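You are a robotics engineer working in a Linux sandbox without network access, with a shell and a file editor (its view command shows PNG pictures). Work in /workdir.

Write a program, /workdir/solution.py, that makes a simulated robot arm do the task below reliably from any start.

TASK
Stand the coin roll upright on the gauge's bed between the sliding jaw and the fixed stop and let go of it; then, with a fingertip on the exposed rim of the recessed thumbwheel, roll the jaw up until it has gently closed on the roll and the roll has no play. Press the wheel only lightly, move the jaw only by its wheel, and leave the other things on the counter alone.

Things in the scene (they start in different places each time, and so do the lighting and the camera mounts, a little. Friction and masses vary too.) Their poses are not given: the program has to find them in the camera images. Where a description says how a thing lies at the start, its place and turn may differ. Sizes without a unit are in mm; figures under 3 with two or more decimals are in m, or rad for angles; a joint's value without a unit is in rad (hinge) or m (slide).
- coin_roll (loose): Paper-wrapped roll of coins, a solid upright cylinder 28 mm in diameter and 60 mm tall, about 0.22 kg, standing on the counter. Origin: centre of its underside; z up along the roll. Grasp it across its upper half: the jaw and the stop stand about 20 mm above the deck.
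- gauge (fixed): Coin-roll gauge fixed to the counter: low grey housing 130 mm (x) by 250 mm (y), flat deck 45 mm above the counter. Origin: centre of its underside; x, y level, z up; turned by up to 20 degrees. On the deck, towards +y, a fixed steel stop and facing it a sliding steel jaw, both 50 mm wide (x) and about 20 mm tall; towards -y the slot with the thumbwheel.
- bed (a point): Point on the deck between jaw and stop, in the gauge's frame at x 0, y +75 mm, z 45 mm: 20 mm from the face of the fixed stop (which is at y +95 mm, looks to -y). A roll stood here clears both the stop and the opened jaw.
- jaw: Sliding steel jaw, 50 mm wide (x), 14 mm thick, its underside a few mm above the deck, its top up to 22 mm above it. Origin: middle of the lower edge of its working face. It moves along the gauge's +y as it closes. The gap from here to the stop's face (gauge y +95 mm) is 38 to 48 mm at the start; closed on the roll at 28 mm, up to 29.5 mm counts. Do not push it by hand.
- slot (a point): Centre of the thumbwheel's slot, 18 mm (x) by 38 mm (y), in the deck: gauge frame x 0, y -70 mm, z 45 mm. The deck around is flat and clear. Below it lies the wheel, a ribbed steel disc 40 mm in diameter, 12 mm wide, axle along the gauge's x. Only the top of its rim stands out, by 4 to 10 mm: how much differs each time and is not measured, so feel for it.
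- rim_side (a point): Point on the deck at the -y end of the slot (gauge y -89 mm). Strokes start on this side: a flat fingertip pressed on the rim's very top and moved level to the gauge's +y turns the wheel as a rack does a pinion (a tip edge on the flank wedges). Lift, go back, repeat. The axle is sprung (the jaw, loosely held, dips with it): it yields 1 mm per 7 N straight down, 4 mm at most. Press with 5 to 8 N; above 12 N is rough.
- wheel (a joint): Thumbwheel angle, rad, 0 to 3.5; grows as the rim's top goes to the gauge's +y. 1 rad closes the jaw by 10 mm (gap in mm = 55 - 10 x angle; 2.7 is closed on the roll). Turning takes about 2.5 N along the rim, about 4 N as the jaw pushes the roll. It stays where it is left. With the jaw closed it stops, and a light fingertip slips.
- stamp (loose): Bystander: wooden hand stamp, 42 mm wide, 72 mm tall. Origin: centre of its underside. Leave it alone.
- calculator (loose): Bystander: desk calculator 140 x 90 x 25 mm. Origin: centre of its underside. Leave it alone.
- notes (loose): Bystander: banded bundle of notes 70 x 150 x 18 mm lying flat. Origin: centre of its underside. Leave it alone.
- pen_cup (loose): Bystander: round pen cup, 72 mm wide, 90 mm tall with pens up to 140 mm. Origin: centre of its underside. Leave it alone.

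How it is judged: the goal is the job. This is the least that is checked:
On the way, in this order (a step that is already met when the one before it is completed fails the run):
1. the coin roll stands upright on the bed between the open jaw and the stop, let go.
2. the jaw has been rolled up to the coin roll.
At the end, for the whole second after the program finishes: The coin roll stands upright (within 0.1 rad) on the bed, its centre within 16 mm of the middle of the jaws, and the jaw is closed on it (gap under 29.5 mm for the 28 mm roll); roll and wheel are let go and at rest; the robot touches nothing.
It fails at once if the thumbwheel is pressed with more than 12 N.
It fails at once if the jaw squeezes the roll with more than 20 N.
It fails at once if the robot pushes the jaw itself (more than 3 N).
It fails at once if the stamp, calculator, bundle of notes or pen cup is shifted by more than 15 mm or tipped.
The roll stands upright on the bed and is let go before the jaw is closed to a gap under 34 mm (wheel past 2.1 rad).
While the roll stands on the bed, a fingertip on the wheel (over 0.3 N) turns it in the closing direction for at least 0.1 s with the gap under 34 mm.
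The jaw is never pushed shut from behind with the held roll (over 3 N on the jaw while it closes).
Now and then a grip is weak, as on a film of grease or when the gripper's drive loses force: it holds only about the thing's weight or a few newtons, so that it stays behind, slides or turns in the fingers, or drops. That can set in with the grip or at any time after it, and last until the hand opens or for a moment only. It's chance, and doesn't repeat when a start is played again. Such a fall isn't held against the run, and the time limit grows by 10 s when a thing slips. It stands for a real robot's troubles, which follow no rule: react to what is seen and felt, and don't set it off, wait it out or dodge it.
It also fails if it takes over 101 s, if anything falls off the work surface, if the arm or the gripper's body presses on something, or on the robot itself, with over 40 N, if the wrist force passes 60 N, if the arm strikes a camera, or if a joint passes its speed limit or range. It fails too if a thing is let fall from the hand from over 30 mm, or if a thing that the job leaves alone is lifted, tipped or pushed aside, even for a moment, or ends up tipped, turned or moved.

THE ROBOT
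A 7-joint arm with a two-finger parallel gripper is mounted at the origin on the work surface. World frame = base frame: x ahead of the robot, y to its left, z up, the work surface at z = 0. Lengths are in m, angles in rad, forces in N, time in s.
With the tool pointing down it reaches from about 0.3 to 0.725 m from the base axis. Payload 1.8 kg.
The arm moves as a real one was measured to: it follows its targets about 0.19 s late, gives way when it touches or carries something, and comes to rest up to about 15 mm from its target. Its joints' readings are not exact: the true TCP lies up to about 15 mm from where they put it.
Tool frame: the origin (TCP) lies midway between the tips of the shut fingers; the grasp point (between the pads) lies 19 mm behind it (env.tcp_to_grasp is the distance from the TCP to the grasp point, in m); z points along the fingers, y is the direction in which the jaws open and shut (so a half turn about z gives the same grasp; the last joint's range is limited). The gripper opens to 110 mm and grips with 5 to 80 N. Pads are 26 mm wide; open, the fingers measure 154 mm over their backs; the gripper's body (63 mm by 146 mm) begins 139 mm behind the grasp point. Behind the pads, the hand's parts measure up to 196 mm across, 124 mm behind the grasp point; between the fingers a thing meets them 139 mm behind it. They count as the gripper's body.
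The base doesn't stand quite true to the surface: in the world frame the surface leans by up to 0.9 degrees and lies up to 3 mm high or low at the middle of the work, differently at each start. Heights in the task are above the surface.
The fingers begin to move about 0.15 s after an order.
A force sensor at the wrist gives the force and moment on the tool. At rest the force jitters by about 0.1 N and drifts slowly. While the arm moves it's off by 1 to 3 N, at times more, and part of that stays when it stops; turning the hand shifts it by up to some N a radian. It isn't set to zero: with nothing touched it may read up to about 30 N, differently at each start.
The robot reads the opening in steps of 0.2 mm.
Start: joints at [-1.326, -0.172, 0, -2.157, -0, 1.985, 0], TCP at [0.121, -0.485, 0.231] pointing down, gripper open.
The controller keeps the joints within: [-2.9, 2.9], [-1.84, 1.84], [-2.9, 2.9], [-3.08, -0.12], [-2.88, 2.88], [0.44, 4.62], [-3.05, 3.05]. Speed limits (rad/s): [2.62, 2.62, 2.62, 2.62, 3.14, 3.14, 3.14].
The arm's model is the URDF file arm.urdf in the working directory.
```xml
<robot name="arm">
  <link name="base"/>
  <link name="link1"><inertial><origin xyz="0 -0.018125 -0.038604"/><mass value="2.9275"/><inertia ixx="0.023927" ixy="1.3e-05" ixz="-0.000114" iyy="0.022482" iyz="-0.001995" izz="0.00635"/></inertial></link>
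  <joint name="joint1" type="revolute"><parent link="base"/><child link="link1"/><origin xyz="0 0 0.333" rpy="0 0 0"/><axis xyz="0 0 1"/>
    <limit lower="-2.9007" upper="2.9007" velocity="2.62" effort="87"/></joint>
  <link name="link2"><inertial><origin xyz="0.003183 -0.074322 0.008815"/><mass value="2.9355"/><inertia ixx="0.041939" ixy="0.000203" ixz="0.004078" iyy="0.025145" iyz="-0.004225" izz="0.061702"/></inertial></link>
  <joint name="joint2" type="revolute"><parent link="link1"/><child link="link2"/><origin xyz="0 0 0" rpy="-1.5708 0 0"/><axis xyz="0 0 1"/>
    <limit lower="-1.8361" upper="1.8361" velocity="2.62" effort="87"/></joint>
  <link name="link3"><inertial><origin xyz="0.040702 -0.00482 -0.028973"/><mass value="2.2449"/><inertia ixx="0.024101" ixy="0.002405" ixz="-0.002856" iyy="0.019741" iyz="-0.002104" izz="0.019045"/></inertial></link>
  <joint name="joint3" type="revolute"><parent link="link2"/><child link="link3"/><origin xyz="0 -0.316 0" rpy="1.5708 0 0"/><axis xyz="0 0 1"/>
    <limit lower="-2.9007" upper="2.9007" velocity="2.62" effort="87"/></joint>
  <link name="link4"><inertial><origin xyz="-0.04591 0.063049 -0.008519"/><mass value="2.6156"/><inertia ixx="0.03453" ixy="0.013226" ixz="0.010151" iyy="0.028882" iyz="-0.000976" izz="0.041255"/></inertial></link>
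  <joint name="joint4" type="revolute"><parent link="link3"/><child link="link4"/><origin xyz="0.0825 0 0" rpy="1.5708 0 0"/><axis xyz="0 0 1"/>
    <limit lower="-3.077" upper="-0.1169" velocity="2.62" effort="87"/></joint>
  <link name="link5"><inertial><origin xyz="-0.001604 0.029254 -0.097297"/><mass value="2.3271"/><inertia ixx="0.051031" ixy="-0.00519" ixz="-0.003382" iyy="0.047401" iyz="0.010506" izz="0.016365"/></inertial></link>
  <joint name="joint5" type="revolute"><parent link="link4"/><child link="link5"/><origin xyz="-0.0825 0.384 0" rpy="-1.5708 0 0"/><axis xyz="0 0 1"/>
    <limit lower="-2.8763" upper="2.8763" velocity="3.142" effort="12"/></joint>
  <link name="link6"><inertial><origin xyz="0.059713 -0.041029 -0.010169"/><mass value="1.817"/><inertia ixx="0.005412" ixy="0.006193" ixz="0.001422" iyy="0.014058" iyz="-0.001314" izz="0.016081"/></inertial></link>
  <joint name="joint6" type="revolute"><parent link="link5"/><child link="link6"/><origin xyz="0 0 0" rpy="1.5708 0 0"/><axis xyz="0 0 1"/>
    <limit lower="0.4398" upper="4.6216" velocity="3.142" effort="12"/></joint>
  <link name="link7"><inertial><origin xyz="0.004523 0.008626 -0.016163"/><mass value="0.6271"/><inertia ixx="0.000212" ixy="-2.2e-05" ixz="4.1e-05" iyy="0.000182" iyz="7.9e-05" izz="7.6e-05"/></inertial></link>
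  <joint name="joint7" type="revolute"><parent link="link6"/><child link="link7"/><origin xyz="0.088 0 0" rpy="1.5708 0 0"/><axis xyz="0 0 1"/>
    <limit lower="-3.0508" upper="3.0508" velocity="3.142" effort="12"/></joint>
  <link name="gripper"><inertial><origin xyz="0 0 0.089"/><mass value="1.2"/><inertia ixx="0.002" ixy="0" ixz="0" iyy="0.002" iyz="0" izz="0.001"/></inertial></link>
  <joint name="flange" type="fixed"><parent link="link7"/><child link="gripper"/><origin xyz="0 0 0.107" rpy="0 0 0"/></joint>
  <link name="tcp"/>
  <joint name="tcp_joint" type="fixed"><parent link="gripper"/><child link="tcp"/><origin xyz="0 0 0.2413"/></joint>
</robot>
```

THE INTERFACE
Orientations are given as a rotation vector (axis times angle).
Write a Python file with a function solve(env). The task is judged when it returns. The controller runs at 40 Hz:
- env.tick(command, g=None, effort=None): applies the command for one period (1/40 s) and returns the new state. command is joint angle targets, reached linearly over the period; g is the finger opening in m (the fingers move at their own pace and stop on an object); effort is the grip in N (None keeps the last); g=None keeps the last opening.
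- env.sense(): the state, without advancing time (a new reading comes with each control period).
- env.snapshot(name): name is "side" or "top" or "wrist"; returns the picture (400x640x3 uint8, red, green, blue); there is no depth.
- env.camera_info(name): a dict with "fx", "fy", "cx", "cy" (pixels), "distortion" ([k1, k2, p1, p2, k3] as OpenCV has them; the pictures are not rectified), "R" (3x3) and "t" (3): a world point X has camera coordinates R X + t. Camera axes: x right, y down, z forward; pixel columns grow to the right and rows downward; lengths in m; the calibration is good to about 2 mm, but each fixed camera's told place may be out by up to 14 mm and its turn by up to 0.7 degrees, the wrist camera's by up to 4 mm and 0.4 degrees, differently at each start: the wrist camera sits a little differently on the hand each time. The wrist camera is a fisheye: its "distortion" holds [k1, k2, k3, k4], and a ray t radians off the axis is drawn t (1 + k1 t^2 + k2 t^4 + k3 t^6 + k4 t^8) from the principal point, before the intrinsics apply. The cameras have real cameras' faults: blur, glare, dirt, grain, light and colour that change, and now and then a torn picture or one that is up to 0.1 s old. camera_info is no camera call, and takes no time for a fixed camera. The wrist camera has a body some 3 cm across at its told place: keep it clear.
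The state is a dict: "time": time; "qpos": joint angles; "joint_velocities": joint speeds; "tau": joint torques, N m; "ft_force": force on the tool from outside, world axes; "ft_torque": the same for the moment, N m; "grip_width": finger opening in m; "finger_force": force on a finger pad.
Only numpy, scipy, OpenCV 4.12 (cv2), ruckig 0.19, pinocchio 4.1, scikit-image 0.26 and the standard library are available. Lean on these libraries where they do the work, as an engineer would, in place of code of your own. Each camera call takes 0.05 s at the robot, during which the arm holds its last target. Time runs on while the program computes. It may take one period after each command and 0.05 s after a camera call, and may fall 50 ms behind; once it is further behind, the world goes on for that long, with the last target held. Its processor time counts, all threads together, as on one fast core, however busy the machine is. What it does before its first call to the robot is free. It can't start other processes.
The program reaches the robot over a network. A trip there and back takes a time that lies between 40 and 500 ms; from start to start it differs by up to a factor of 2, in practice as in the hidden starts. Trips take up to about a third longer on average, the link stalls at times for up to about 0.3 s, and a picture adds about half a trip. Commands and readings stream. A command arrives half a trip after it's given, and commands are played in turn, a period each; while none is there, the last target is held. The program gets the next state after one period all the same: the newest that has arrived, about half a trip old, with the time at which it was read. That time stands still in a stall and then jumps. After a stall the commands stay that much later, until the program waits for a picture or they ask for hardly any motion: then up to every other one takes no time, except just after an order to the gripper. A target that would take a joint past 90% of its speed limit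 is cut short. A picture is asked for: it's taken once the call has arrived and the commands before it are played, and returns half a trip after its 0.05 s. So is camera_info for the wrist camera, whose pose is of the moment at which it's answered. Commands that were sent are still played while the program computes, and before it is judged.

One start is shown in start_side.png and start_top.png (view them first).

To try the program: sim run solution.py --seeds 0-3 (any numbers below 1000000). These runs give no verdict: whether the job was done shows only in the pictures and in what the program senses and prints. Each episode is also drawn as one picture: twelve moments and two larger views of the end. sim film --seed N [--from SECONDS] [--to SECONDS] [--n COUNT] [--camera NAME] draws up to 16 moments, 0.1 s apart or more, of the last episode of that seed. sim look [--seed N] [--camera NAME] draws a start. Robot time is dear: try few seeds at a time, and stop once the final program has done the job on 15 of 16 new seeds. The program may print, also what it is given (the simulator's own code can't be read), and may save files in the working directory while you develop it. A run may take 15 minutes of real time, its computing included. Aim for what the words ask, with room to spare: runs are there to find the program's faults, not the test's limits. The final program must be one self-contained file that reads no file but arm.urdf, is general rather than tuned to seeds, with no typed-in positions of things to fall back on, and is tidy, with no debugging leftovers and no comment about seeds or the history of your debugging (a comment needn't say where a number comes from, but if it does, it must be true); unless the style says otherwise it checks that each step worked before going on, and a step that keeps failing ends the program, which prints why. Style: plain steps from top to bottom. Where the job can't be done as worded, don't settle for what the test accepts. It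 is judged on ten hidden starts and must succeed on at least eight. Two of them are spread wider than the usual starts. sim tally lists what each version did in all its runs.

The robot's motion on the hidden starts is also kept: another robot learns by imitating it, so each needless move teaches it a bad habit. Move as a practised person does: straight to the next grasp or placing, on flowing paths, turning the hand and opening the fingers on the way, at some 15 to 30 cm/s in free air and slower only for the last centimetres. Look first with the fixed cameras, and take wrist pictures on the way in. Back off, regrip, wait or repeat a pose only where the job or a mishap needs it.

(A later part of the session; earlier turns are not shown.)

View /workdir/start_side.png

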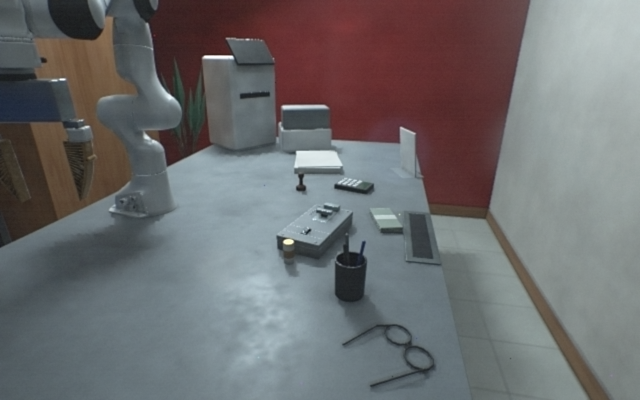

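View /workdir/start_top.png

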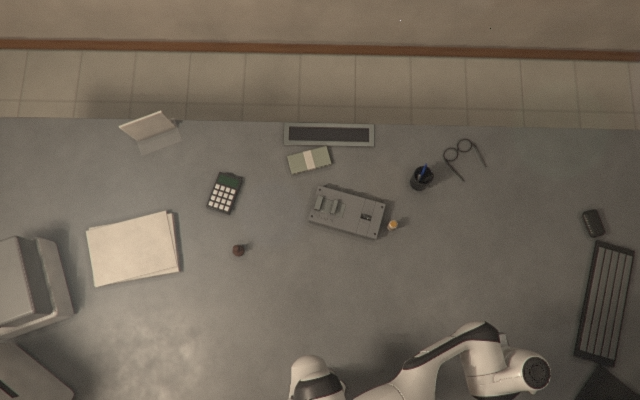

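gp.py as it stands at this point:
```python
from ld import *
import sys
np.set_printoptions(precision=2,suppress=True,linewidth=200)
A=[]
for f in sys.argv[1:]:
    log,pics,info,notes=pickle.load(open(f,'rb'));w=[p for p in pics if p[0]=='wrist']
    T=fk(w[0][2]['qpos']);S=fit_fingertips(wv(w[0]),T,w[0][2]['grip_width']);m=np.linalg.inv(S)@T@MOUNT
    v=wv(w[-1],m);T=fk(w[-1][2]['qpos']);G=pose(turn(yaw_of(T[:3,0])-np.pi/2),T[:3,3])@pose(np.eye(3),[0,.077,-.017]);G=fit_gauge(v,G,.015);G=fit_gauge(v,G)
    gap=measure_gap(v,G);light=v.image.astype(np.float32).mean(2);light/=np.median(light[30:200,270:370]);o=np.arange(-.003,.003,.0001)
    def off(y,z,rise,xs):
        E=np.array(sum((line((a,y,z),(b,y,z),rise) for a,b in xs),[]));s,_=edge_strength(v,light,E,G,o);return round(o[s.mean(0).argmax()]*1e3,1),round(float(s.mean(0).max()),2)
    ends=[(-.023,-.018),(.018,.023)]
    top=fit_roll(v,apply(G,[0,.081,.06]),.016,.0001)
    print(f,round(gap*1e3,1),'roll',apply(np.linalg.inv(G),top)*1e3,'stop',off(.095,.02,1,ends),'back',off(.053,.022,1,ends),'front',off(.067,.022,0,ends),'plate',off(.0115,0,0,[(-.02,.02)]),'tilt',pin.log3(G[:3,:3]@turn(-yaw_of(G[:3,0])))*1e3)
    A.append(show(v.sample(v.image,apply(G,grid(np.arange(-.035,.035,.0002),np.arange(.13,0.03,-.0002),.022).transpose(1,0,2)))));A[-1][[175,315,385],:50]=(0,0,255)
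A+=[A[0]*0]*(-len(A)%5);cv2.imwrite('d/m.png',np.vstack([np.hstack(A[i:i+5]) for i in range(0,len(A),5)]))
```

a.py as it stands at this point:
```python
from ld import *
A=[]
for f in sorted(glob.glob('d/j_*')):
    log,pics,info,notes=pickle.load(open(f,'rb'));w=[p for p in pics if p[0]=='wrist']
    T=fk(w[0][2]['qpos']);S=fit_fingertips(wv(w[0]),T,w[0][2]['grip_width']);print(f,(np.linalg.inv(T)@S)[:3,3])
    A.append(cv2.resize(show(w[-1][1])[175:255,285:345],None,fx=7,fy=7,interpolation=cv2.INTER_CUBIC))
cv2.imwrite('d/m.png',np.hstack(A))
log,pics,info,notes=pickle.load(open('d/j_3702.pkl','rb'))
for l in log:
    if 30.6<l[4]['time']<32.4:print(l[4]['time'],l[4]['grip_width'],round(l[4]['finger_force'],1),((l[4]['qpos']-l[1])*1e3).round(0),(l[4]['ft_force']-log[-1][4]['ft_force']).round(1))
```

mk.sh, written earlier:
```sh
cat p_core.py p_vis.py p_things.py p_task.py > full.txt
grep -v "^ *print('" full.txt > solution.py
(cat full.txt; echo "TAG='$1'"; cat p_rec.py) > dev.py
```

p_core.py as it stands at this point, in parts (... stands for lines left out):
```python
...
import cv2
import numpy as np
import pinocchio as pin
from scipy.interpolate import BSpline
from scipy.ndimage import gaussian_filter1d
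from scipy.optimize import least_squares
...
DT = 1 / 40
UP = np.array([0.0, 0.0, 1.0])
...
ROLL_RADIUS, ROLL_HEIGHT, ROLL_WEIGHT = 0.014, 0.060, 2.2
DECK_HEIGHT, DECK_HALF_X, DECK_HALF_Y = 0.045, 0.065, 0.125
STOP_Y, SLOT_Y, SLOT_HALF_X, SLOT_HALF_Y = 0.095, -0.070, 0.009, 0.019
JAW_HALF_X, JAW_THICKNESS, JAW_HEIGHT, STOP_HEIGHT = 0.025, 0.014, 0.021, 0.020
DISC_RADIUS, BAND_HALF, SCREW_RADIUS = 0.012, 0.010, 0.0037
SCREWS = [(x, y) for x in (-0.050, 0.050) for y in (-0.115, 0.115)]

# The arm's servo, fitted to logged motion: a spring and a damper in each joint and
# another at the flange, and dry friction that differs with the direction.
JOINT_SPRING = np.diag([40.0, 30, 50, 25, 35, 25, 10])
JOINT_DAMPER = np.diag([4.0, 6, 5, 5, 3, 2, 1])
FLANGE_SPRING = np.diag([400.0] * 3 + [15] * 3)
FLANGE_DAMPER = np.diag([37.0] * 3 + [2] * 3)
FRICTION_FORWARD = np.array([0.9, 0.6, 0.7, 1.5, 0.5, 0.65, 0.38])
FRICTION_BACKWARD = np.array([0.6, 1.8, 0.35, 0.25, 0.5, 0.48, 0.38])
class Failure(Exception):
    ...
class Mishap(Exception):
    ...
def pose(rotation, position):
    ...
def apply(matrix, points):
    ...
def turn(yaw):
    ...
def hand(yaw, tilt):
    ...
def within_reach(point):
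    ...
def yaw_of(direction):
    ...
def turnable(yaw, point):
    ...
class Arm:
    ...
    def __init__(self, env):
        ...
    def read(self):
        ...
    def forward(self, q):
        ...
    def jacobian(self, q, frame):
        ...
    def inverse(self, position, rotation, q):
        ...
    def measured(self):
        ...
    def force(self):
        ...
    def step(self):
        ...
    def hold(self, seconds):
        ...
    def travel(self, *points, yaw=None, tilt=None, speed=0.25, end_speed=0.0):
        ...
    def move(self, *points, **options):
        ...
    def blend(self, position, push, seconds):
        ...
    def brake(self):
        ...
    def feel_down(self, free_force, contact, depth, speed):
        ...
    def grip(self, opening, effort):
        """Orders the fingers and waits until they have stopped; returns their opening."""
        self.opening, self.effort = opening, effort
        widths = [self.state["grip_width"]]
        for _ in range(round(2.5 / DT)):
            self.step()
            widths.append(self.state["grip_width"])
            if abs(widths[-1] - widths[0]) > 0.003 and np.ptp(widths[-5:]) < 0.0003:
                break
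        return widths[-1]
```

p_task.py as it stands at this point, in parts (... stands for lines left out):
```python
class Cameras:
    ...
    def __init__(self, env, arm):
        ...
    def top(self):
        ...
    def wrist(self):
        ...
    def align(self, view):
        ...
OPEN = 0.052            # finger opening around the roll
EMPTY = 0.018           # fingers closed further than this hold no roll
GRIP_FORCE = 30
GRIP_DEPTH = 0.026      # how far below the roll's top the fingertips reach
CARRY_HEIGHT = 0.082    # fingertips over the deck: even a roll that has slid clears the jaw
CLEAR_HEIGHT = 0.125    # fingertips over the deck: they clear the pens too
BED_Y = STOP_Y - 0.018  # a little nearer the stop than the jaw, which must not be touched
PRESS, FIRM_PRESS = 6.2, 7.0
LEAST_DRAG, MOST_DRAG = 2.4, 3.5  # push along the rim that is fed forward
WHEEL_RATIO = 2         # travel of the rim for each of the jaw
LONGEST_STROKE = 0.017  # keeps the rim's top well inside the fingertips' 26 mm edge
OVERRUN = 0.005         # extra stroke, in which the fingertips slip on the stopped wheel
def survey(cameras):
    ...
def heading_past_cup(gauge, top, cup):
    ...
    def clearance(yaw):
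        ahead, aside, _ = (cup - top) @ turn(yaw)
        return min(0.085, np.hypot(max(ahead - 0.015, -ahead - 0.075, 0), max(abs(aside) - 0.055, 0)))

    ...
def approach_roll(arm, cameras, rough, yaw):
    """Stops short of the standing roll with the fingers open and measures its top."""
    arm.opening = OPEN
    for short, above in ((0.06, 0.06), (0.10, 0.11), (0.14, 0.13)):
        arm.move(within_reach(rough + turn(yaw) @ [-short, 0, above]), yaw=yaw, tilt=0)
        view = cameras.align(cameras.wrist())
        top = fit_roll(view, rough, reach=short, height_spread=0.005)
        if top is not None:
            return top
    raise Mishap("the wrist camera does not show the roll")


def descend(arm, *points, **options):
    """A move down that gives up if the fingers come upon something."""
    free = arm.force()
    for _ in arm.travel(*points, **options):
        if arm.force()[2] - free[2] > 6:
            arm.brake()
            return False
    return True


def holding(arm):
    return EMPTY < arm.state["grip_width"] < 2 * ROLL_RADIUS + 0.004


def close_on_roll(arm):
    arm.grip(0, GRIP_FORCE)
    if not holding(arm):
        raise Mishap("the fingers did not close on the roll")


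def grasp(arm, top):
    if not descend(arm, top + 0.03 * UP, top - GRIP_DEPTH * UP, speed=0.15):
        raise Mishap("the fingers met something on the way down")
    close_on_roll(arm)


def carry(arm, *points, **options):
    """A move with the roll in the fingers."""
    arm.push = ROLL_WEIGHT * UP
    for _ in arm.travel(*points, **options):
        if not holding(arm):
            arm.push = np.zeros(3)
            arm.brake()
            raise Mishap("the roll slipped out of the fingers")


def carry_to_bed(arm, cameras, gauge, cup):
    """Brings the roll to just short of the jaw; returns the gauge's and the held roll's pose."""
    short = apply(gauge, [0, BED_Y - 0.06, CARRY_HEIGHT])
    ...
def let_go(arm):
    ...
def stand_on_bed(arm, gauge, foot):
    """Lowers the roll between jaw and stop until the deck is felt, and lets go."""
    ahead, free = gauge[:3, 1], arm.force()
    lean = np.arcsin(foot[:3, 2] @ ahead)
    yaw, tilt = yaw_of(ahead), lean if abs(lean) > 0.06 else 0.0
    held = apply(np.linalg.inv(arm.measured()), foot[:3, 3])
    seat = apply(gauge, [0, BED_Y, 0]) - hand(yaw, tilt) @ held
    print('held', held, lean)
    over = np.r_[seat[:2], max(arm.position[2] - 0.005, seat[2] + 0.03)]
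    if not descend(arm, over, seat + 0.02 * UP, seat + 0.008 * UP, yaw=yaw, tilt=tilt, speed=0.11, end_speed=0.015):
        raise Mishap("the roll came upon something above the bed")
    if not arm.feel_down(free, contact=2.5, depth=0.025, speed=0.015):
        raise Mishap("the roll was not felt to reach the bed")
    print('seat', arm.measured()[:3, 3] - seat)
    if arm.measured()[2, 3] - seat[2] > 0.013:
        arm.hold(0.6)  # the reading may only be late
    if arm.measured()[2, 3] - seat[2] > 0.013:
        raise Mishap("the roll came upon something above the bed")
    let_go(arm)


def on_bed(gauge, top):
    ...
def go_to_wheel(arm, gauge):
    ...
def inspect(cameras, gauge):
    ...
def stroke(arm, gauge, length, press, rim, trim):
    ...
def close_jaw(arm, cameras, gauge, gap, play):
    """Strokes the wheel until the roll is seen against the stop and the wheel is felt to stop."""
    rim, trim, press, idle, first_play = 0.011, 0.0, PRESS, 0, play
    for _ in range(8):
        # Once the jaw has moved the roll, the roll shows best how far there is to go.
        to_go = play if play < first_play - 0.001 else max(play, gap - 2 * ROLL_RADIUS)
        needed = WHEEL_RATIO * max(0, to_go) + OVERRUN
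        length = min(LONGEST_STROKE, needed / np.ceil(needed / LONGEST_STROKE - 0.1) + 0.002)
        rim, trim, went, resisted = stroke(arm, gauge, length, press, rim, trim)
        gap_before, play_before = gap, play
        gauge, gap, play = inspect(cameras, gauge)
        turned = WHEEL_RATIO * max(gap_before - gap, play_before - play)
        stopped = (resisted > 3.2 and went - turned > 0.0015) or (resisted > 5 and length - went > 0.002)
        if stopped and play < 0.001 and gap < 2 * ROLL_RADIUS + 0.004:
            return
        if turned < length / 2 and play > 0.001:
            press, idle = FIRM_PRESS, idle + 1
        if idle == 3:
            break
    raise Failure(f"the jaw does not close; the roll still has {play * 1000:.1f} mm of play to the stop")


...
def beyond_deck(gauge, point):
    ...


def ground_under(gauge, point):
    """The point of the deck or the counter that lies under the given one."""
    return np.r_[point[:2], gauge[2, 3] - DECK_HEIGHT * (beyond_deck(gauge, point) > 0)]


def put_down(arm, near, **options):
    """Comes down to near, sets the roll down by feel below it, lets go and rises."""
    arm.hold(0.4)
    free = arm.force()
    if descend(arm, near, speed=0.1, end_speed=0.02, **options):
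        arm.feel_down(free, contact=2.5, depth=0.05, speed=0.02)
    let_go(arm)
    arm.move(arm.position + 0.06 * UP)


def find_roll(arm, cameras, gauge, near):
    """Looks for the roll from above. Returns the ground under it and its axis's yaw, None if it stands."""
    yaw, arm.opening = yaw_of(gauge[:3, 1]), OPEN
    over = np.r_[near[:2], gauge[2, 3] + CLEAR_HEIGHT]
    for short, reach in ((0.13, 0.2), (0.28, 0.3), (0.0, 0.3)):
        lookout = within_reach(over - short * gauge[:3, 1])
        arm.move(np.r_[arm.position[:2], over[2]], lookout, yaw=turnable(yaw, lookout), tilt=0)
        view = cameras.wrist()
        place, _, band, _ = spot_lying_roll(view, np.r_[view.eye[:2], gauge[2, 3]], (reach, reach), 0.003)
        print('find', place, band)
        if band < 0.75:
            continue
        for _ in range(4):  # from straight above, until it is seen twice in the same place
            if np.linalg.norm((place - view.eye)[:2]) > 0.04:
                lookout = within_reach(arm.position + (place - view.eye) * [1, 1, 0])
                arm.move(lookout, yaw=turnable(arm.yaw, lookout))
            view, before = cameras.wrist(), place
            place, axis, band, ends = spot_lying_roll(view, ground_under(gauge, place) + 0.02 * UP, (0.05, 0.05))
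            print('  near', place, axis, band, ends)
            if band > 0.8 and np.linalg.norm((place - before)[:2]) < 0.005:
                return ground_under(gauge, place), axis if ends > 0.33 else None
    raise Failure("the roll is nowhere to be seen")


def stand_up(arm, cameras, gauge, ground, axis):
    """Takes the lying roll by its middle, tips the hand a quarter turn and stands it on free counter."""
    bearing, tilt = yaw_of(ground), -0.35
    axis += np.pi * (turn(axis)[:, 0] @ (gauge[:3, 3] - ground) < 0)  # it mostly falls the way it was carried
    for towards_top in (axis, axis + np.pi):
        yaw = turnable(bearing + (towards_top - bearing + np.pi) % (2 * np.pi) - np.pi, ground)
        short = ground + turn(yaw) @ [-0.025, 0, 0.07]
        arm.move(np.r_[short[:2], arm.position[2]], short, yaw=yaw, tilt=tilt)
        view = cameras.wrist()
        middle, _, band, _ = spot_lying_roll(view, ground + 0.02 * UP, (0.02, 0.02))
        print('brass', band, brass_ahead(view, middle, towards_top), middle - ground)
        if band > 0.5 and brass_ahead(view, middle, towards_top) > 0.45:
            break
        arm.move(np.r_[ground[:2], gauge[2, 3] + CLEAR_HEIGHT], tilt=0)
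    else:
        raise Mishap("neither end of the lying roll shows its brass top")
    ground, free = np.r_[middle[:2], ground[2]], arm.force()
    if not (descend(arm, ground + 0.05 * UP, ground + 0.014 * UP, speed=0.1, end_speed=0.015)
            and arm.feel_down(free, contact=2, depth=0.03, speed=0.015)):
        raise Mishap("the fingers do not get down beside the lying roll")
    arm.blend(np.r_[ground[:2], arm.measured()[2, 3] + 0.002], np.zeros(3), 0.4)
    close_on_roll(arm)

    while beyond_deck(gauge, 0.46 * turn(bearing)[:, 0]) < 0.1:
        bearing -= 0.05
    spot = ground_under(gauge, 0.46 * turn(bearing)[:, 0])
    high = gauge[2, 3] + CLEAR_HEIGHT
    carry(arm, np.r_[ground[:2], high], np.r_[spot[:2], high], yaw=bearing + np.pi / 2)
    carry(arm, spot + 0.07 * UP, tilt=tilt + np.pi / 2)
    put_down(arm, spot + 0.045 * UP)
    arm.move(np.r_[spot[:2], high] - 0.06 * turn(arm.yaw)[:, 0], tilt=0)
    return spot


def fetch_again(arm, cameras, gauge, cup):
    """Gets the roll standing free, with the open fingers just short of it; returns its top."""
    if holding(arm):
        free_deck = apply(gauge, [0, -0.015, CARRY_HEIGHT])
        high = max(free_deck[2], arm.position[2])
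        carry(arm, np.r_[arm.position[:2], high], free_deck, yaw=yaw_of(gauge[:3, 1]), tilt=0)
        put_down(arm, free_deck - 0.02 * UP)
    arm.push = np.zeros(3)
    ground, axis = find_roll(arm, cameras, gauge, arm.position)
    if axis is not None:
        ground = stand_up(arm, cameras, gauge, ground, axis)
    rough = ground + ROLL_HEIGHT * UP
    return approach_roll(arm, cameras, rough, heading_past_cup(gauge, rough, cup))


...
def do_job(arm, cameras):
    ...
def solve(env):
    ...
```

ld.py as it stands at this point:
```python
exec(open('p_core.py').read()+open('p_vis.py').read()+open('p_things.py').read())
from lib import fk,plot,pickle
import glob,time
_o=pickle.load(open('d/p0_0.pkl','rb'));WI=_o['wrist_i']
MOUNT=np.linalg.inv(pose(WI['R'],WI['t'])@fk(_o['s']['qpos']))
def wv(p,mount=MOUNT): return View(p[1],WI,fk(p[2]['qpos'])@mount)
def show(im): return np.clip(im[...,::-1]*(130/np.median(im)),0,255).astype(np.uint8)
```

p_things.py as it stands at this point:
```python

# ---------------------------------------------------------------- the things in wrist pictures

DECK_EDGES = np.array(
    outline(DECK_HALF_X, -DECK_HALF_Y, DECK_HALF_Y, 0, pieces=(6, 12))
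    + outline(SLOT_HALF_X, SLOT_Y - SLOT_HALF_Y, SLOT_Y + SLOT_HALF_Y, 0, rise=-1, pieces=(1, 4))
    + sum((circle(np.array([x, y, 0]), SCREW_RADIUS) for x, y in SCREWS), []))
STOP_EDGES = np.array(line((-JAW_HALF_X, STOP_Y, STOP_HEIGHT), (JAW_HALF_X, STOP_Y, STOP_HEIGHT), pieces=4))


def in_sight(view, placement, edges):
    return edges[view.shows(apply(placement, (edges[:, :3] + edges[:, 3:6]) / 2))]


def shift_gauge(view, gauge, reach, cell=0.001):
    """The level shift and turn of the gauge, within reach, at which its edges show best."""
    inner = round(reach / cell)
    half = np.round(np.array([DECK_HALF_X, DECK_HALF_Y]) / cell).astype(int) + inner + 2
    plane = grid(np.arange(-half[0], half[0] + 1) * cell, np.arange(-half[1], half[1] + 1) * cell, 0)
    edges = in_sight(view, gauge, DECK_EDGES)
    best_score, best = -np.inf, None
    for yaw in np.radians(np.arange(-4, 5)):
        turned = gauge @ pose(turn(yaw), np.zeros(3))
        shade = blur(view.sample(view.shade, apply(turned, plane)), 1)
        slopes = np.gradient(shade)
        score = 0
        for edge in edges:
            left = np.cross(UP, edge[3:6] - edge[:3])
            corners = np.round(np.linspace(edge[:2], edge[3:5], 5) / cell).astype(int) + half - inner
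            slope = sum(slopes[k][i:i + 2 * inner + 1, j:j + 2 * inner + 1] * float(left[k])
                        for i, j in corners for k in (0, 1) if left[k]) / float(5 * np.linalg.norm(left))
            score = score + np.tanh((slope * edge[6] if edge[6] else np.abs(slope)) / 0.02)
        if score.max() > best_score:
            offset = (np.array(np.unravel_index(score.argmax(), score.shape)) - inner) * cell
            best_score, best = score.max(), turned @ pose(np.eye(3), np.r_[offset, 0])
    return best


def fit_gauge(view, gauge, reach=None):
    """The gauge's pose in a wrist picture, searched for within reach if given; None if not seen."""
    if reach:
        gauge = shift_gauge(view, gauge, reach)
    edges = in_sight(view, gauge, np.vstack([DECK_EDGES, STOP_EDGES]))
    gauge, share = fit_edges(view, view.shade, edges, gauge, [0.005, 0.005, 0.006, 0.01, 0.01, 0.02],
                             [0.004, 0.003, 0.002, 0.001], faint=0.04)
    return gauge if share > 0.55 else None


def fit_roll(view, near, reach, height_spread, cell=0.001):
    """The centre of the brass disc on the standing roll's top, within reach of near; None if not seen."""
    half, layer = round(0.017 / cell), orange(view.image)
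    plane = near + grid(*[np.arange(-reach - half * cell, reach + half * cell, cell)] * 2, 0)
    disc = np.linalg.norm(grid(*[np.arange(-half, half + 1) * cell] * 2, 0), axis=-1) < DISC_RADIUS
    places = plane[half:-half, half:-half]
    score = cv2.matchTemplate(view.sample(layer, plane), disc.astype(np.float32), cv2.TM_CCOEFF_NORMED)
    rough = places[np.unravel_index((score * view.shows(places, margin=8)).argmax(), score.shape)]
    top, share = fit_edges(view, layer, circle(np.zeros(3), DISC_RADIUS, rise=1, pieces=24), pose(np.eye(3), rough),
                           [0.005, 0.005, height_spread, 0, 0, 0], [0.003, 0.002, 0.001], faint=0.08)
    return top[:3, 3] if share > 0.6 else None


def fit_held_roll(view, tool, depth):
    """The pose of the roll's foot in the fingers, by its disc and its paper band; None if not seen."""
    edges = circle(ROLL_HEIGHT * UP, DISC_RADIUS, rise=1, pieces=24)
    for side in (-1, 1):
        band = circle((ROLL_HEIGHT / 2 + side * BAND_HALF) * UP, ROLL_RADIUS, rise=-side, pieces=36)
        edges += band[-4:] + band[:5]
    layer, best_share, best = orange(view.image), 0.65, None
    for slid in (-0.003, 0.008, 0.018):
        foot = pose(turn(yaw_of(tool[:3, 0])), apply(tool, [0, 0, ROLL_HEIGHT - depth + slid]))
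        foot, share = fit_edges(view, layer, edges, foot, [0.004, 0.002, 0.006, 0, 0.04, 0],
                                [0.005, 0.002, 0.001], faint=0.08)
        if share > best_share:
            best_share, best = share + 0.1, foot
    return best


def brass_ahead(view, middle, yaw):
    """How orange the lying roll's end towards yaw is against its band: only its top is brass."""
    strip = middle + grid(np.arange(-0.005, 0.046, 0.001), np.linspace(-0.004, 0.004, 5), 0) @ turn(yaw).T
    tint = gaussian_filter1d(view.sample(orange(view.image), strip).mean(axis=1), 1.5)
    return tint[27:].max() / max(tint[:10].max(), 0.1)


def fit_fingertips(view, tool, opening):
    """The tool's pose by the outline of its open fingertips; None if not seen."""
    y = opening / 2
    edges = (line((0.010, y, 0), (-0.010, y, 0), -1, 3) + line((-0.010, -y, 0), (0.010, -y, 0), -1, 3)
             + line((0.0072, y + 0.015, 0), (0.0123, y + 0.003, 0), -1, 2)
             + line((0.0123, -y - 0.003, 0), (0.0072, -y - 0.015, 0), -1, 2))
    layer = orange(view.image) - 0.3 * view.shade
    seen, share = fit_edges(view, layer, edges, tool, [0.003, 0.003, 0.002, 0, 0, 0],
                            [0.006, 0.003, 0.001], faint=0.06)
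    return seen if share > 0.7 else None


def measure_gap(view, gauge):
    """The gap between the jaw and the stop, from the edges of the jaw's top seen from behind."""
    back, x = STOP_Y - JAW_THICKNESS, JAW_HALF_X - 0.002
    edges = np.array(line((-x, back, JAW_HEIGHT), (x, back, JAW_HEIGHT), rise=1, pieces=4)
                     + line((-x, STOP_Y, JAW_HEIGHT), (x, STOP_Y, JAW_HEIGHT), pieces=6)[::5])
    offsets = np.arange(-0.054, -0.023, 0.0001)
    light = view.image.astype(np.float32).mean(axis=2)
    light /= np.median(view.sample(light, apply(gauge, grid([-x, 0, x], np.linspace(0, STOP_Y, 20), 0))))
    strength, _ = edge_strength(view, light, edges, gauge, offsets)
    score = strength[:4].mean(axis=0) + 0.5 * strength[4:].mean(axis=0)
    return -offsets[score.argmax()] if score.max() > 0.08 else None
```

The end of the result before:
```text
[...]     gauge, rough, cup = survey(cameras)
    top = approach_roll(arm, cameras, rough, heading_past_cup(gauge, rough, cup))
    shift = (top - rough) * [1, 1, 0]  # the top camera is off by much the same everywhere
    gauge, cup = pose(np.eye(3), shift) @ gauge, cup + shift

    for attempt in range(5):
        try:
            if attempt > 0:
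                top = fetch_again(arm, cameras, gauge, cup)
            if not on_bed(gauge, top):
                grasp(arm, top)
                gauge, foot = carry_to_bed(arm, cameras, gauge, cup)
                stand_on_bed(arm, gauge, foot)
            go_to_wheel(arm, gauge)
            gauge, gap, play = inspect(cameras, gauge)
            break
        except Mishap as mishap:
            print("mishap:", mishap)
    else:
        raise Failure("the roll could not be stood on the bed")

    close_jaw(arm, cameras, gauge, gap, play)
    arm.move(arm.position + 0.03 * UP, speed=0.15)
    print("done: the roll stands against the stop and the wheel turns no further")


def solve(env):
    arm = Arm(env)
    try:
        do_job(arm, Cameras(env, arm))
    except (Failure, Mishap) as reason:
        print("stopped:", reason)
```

```bash
cd /workdir; python3 - <<'E'
s=open('p_core.py').read()
i=s.index('        """Orders the fingers');j=len(s)
s=s[:i]+'''        """Orders the fingers and waits until they have moved and stopped."""
        self.opening, self.effort = opening, effort
        first = last = self.state
        for _ in range(round(2.5 / DT)):
            self.step()
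            if abs(self.state["grip_width"] - last["grip_width"]) > 0.0003:
                last = self.state
            if abs(last["grip_width"] - first["grip_width"]) > 0.003 and self.state["time"] > last["time"] + 0.09:
                break

'''
s=s.replace("# The arm's servo, fitted to logged motion: a spring and a damper in each joint and\n# another at the flange,","# A model of the arm's servo: a spring and a damper in each joint and another\n# at the flange,")
open('p_core.py','w').write(s)
s=open('p_task.py').read()
s=s.replace("def put_down(arm, near, **options)","def put_down(arm, near)").replace("end_speed=0.02, **options)","end_speed=0.02)")
s=s.replace("def find_roll(arm, cameras, gauge, near)","def find_roll(arm, cameras, gauge)").replace("over = np.r_[near[:2],","over = np.r_[arm.position[:2],").replace("find_roll(arm, cameras, gauge, arm.position)","find_roll(arm, cameras, gauge)")
open('p_task.py','w').write(s)
E
sh mk.sh l
t(){ (cat dev.py p_drop.py; echo "DROP=lambda k:$2") > dev_$1.py; [ -n "$3" ] && sed -i 's/(gauge\[:3, 3\] - ground) < 0)/(gauge[:3, 3] - ground) > 0)/' dev_$1.py; sim run dev_$1.py --seeds $1; }
t 7 36 flip; t 30 70; t 31 100; t 32 135
```

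```text
seed 7: ran (55.8 s, 0.74 s of it while the program computed)
  peaks (forces smoothed over 0.04 s; joint_speed as a share of its limit): {'wrist_N': 8.2, 'joint_speed': 0.54}
  printed:
    log 1592
    top [ 0.42140229 -0.35999386  0.05150694] cup [0.276      0.012      0.00849306] 1.3962634015954636
    drop at 36
    mishap: the roll slipped out of the fingers
    mishap: the roll slipped out of the fingers
    find [ 0.49824818 -0.22829111  0.045     ] 0.923911
      near [ 0.49774818 -0.22729111  0.02      ] 1.1344640137963142 0.92289513 0.54976225
    brass 0.94600606 0.1111288 [0.001 0.007 0.02 ]
    brass 0.8126907 1.1892802 [0.004  0.0025 0.02  ]
    held [ 0.00290782 -0.00033819  0.0291014 ] 0.005208517489427305
    seat [ 0.00048242  0.00022222 -0.00130528]
    inspect 0.04039999999999961 [-0.0005  0.076   0.0598] 43.3583
    stroke [16.9 15.2  4.5  0.5  6.4  3.4]
    inspect 0.03209999999999937 [-0.0004  0.0774  0.0598] 48.5417
    stroke [14.2 10.8  4.8 -0.   6.8  5.2]
    inspect 0.028699999999999275 [-0.      0.0808  0.0597] 53.475
    done: the roll stands against the stop and the wheel turns no further
seed 7 drawn, picture: /workdir/pics/film_32_7.png
1 run
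seed 30: ran (63.71 s, 0.8 s of it while the program computed)
  peaks (forces smoothed over 0.04 s; joint_speed as a share of its limit): {'wrist_N': 7.73, 'joint_speed': 0.6}
  printed:
    log 1271
    top [ 0.44715937 -0.42574475  0.0611103 ] cup [ 0.26       0.084     -0.0011103] 1.658062789394613
    drop at 70
    mishap: the roll slipped out of the fingers
    mishap: the roll slipped out of the fingers
    find [ 0.52281562 -0.14327164  0.045     ] 0.9248362
      near [ 0.51481562 -0.14377164  0.02      ] 0.08726646259971647 0.946131 0.5875544
      near [ 0.51431562 -0.14427164  0.02      ] 0.08726646259971647 0.9420245 0.60139865
    brass 0.9382844 0.18171476 [-0.0005  0.001   0.02  ]
    brass 0.675222 1.3679256 [0.007 0.007 0.02 ]
    held [ 0.00215895 -0.00023726  0.02623512] 0.03525561024514491
    seat [0.00057324 0.00060138 0.00628662]
    inspect 0.04379999999999971 [-0.001   0.0774  0.0598] 46.9917
    stroke [14.2 12.4 10.   0.3  6.2  3.6]
    inspect 0.03799999999999954 [-0.0009  0.0778  0.0598] 52.0417
    stroke [14.5 12.8 10.9  0.5  6.4  3.7]
    inspect 0.031499999999999355 [-0.0009  0.082   0.0598] 56.65
    stroke [ 7.   5.  10.9  0.5  6.5  4.3]
    inspect 0.030099999999999315 [-0.0008  0.0832  0.0598] 61.3667
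    done: the roll stands against the stop and the wheel turns no further
seed 30 drawn, picture: /workdir/pics/film_33_30.png
1 run
seed 31: ran (60.79 s, 0.72 s of it while the program computed)
  peaks (forces smoothed over 0.04 s; joint_speed as a share of its limit): {'wrist_N': 3.88, 'joint_speed': 0.51}
  printed:
    log 9666
    top [ 0.51108067 -0.24074421  0.06040349] cup [ 0.2        -0.112      -0.00040349] 1.5707963267948966
    drop at 100
    held [ 0.00237904 -0.00070507  0.03147452] 0.019535959748642858
    seat [0.00241146 0.0009988  0.01221285]
    inspect 0.03859999999999956 None 12.4083
    inspect 0.03859999999999956 None 12.9333
    inspect 0.038499999999999555 None 13.4583
    mishap: the roll is not seen standing between the jaw and the stop
    find [ 0.60156152 -0.01787733  0.04847394] 0.87209237
      near [ 0.60106152 -0.02287733  0.06847394] 1.4835298641951802 0.8952531 0.47370547
      near [ 0.60056152 -0.02337733  0.06847394] 1.4835298641951802 0.89506465 0.46207336
    brass 0.9376417 0.065942675 [ 0.004  -0.0005  0.02  ]
    brass 0.8398589 0.42210943 [-0.002  0.007  0.02 ]
    mishap: neither end of the lying roll shows its brass top
    find [ 0.60097417 -0.01862864  0.04847394] 0.89486057
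      near [ 0.60047417 -0.02212864  0.06847394] 1.4835298641951802 0.8814131 0.48342875
    brass 0.9290749 0.06581859 [ 0.004  -0.0005  0.02  ]
    brass 0.864219 0.40956444 [-0.0005  0.0055  0.02  ]
    mishap: neither end of the lying roll shows its brass top
    find [ 0.60090744 -0.02035181  0.04847394] 0.8991386
      near [ 0.60040744 -0.02235181  0.06847394] 1.4835298641951802 0.8678969 0.48401588
    brass 0.9327376 0.06558542 [ 0.004  -0.0005  0.02  ]
    brass 0.84960115 0.39923415 [-0.002   0.0055  0.02  ]
    mishap: neither end of the lying roll shows its brass top
    find [ 0.60081091 -0.02055658  0.04847394] 0.89435863
      near [ 0.60031091 -0.02255658  0.06847394] 1.4835298641951802 0.87373734 0.48971847
    brass 0.936864 0.06800511 [ 0.004  -0.0005  0.02  ]
    brass 0.86668503 0.4232306 [-0.0005  0.0055  0.02  ]
    mishap: neither end of the lying roll shows its brass top
    stopped: the roll could not be stood on the bed
seed 31 drawn, picture: /workdir/pics/film_34_31.png
1 run
seed 32: ran (23.59 s, 0.52 s of it while the program computed)
  peaks (forces smoothed over 0.04 s; joint_speed as a share of its limit): {'wrist_N': 7.67, 'joint_speed': 0.36}
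  printed:
    log 3407
    top [ 0.53518712 -0.30989697  0.06352897] cup [ 0.188      -0.08       -0.00352897] 1.439896632895322
    drop at 135
    held [-0.00619455 -0.00029914  0.03342001] 0.012314946587650262
    seat [0.00179701 0.00163242 0.01029278]
    inspect 0.038799999999999564 [-0.0019  0.0763  0.0604] 12.6083
    stroke [15.3 13.4 12.8  0.5  6.2  3.4]
    inspect 0.03139999999999935 [-0.0022  0.0771  0.0603] 16.7083
    stroke [14.7 12.7 12.9  0.6  6.1  4.7]
    inspect 0.027299999999999235 [-0.0013  0.0813  0.0604] 21.325
    done: the roll stands against the stop and the wheel turns no further
seed 32 drawn, picture: /workdir/pics/film_35_32.png
1 run
```

```bash
cd /workdir; python3 gp.py d/l_1271.pkl d/l_3407.pkl d/l_1592.pkl; cp d/m.png d/m3.png; cat > a.py <<'E'
from ld import *
R=[]
for f,ks in(('d/l_9666.pkl',[1,2,5,7,8,9]),('d/l_3407.pkl',[0,1,2,3,4,4])):
    log,pics,info,notes=pickle.load(open(f,'rb'));w=[p for p in pics if p[0]=='wrist']
    R.append(np.hstack([cv2.resize(show(w[k][1])[:280,230:410],None,fx=1.8,fy=1.8,interpolation=cv2.INTER_CUBIC) for k in ks]))
m=cv2.imread('d/m3.png');R.append(cv2.copyMakeBorder(m,0,0,0,R[0].shape[1]-m.shape[1],0));cv2.imwrite('d/m.png',np.vstack(R))
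E
python3 a.py; sim film --seed 31 --from 8 --to 11.6 --n 12 --camera wrist
```

View /workdir/d/m.png

View /workdir/pics/part_2_31.png

```text
d/l_1271.pkl 30.4 roll [-1.05 82.7  59.99] stop (np.float64(-0.5), 0.26) back (np.float64(-0.0), 0.75) front (np.float64(-0.6), 0.38) plate (np.float64(-1.3), 1.0) tilt [ 2.5  -1.92  0.  ]
d/l_3407.pkl 27.2 roll [-1.83 82.71 60.05] stop (np.float64(0.2), 1.53) back (np.float64(0.5), 1.58) front (np.float64(-0.9), 0.65) plate (np.float64(-1.8), 0.62) tilt [-13.26  -6.13  -0.05]
d/l_1592.pkl 28.5 roll [-0.15 80.93 59.99] stop (np.float64(-0.3), 0.6) back (np.float64(-0.7), 0.62) front (np.float64(-2.4), 0.22) plate (np.float64(-0.3), 0.28) tilt [ -0.85 -11.73   0.01]
picture: /workdir/pics/part_2_31.png
```

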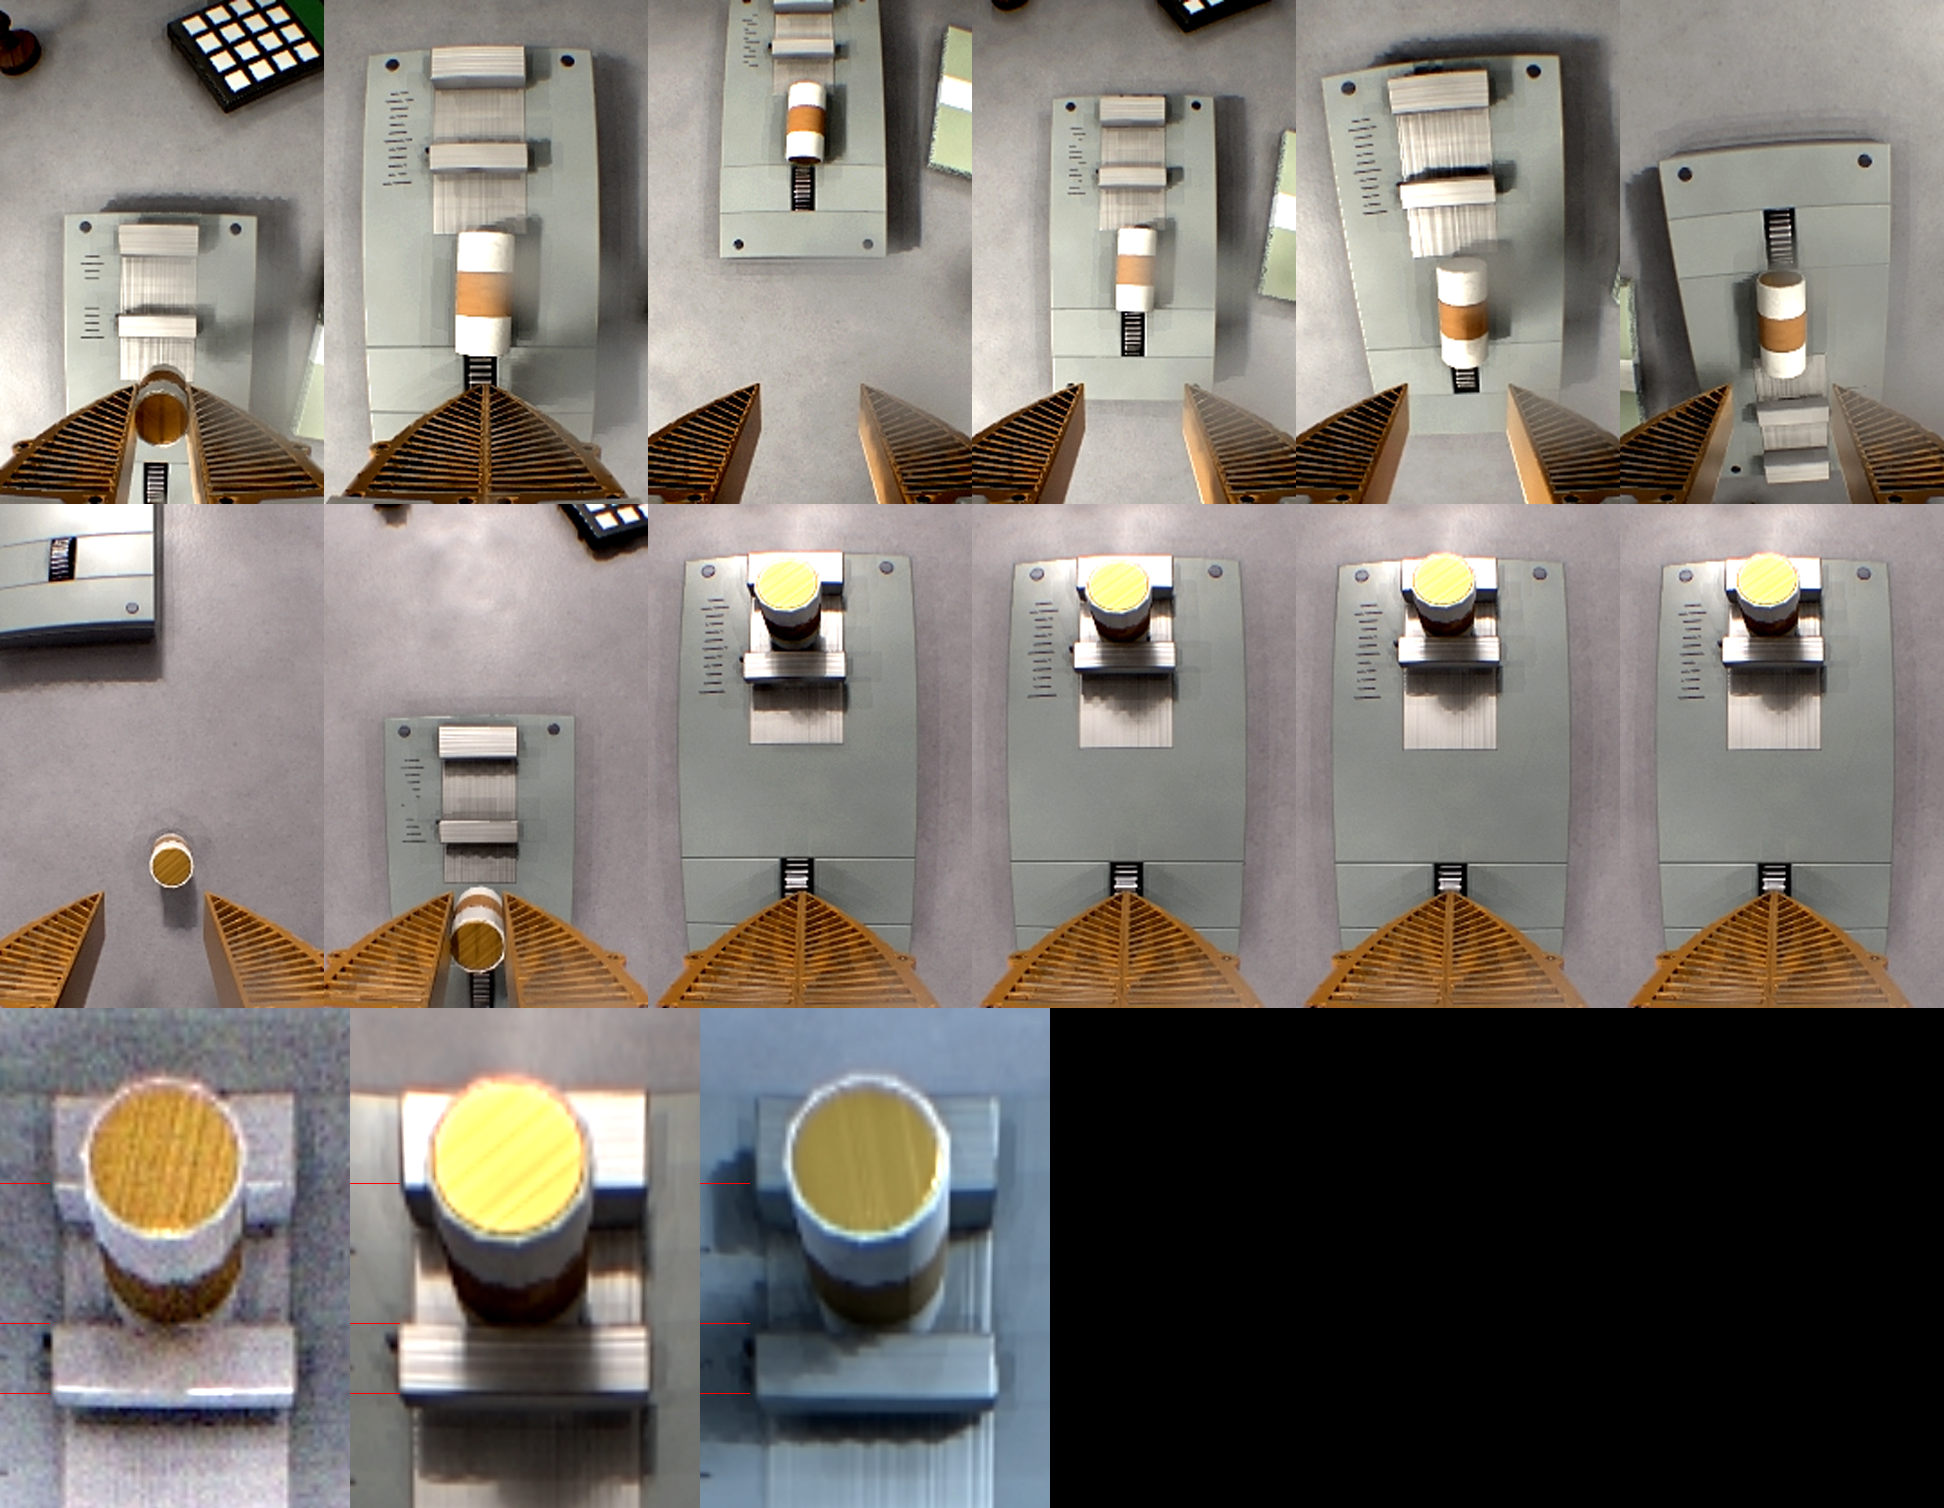

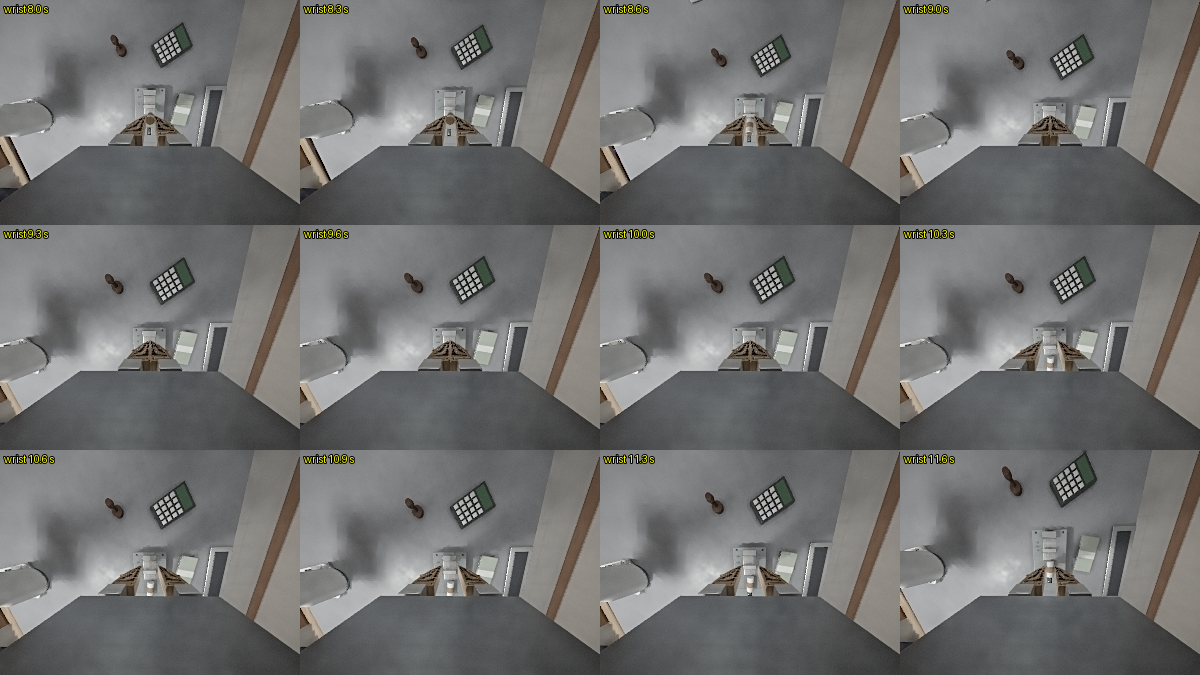

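```bash
cd /workdir; python3 - <<'E'
s=open('p_things.py').read()
s=s.replace('''    rough = places[np.unravel_index((score * view.shows(places, margin=8)).argmax(), score.shape)]
''','''    score *= (score == cv2.dilate(score, np.ones((9, 9)))) & view.shows(places)
    rough = places[np.unravel_index(score.argmax(), score.shape)]
''')
open('p_things.py','w').write(s)
s=open('p_task.py').read()
def swap(a,b,new):
    global s
    i=s.index(a);j=s.index(b,i);s=s[:i]+new+s[j:]
s=s.replace("((0.06, 0.06), (0.10, 0.11), (0.14, 0.13))","((0.07, 0.06), (0.11, 0.11), (0.14, 0.13))").replace("-ahead - 0.075","-ahead - 0.085")
swap("def descend","def close_on_roll",'''def holding(arm):
    return EMPTY < arm.state["grip_width"] < 2 * ROLL_RADIUS + 0.004


def check_hold(arm):
    if not holding(arm):
        arm.push = np.zeros(3)
        arm.brake()
        raise Mishap("the roll slipped out of the fingers")


def descend(arm, *points, **options):
    """A move down that gives up if the fingers or what they hold come upon something."""
    free, loaded = arm.force(), holding(arm)
    for _ in arm.travel(*points, **options):
        if loaded:
            check_hold(arm)
        if arm.force()[2] - free[2] > 6:
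            arm.brake()
            return False
    return True


''')
s=s.replace('''        if not holding(arm):
            arm.push = np.zeros(3)
            arm.brake()
            raise Mishap("the roll slipped out of the fingers")
''','''        check_hold(arm)
''').replace('''        if not holding(arm):
            raise Mishap("the roll slipped out of the fingers")
''','''        check_hold(arm)
''')
s=s.replace('''        raise Mishap("the roll was not felt to reach the bed")
''','''        raise Mishap("the roll was not felt to reach the bed")
    check_hold(arm)
''')
s=s.replace('''    for towards_top in (axis, axis + np.pi):
''','''    least_brass = 0.3
    for towards_top in (axis, axis + np.pi):
''').replace('''        if band > 0.5 and brass_ahead(view, middle, towards_top) > 0.45:
            break
''','''        brass = brass_ahead(view, middle, towards_top)
        if band > 0.5 and brass > least_brass:
            break
        least_brass = brass  # the other end only has to be the more orange of the two
''')
s=s.replace("        if stopped and play < 0.001 and gap","        long_enough = length > needed - 0.002\n        if stopped and long_enough and play < 0.001 and gap")
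open('p_task.py','w').write(s)
E
sh mk.sh m
t(){ (cat dev.py p_drop.py; echo "DROP=lambda k:$2") > dev_$1.py; sim run dev_$1.py --seeds $1; }
t 31 100; t 32 124; t 33 55
```

```text
seed 31: ran (55.99 s, 0.86 s of it while the program computed)
  peaks (forces smoothed over 0.04 s; joint_speed as a share of its limit): {'wrist_N': 8.3, 'joint_speed': 0.5}
  printed:
    log 9666
    top [ 0.51076475 -0.24069788  0.05950033] cup [ 0.2        -0.112       0.00049967] 1.5707963267948966
    drop at 100
    held [ 0.0029055  -0.00074017  0.0283507 ] 0.023048742106555883
    mishap: the roll slipped out of the fingers
    find [ 0.60502013 -0.02907012  0.04825623] 0.95571125
      near [ 0.60302013 -0.02507012  0.06825623] 1.3962634015954636 0.86340666 0.50578755
    brass 0.94222474 0.0550005 [ 0.004 -0.002  0.02 ]
    brass 0.8864492 0.43257716 [-0.0005  0.0055  0.02  ]
    held [ 0.00262233 -0.00046624  0.02970729] 0.01684889372458221
    seat [0.00038468 0.00017681 0.00386692]
    inspect 0.03859999999999956 [-0.0001  0.0759  0.0598] 43.75
    stroke [15.1 13.1  5.2  0.4  6.4  3.9]
    inspect 0.032899999999999395 [0.0006 0.0779 0.0597] 48.6583
    stroke [13.1  9.6  4.9  0.7  6.4  5.4]
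    inspect 0.028999999999999283 [0.0011 0.0818 0.0597] 53.6917
    done: the roll stands against the stop and the wheel turns no further
seed 31 drawn, picture: /workdir/pics/film_36_31.png
1 run
seed 32: ran (38.08 s, 0.62 s of it while the program computed)
  peaks (forces smoothed over 0.04 s; joint_speed as a share of its limit): {'wrist_N': 11.65, 'joint_speed': 0.36}
  printed:
    log 3407
    top [ 0.53441895 -0.31789892  0.061868  ] cup [ 0.188    -0.08     -0.001868] 1.439896632895322
    drop at 124
    held [1.34065497e-03 2.04390974e-05 3.33174007e-02] 0.011705688270013311
    mishap: the roll slipped out of the fingers
    find [ 0.494588   -0.01498221  0.0449546 ] 0.84393376
      near [ 0.497088   -0.02748221  0.0649546 ] 0.3490658503988659 0.9118231 0.1149538
      near [ 0.496588   -0.02798221  0.0649546 ] 0.3490658503988659 0.91241074 0.12596568
    held [0.00207266 0.00040798 0.03295429] 0.0054521839642639874
    seat [0.0007174  0.0001056  0.00388296]
    inspect 0.0399999999999996 [0.0003 0.0761 0.0603] 26.425
    stroke [16.5 14.7 12.5  1.1  5.6  3.4]
    inspect 0.031899999999999366 [-0.0001  0.0767  0.0603] 31.025
    stroke [15.7 11.9 12.6  1.4  6.3  5.8]
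    inspect 0.027599999999999243 [0.0007 0.0817 0.0604] 35.775
    done: the roll stands against the stop and the wheel turns no further
seed 32 drawn, picture: /workdir/pics/film_37_32.png
1 run
seed 33: ran (38.41 s, 0.82 s of it while the program computed)
  peaks (forces smoothed over 0.04 s; joint_speed as a share of its limit): {'wrist_N': 8.58, 'joint_speed': 0.36}
  printed:
    log 624
    top [ 0.51085918 -0.28309786  0.06047191] cup [ 0.152      -0.1        -0.00047191] 1.3962634015954636
    drop at 55
    mishap: the roll slipped out of the fingers
    mishap: the roll slipped out of the fingers
    find [ 0.57824561 -0.05875028  0.045     ] 0.851887
      near [ 0.57774561 -0.05325028  0.02      ] 2.9670597283903604 0.86976343 -0.13982686
      near [ 0.57724561 -0.05375028  0.02      ] 2.9670597283903604 0.87354934 -0.14189588
    held [0.00201969 0.00020969 0.02974535] 0.012662528272015734
    seat [ 0.00023667 -0.00066467  0.00094684]
    inspect 0.045099999999999744 [0.0001 0.0749 0.0598] 21.7583
    stroke [15.1 13.3  9.2 -0.1  6.3  3.4]
    inspect 0.037399999999999524 [0.0002 0.0746 0.0598] 26.45
    stroke [13.9 12.   8.9 -0.3  6.5  3.6]
    inspect 0.030899999999999338 [0.0002 0.0776 0.0598] 31.0917
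    stroke [13.9 11.9  8.6 -0.5  6.4  5.5]
    inspect 0.027699999999999246 [0.0003 0.0811 0.0598] 36.0917
    done: the roll stands against the stop and the wheel turns no further
seed 33 drawn, picture: /workdir/pics/film_38_33.png
1 run
```

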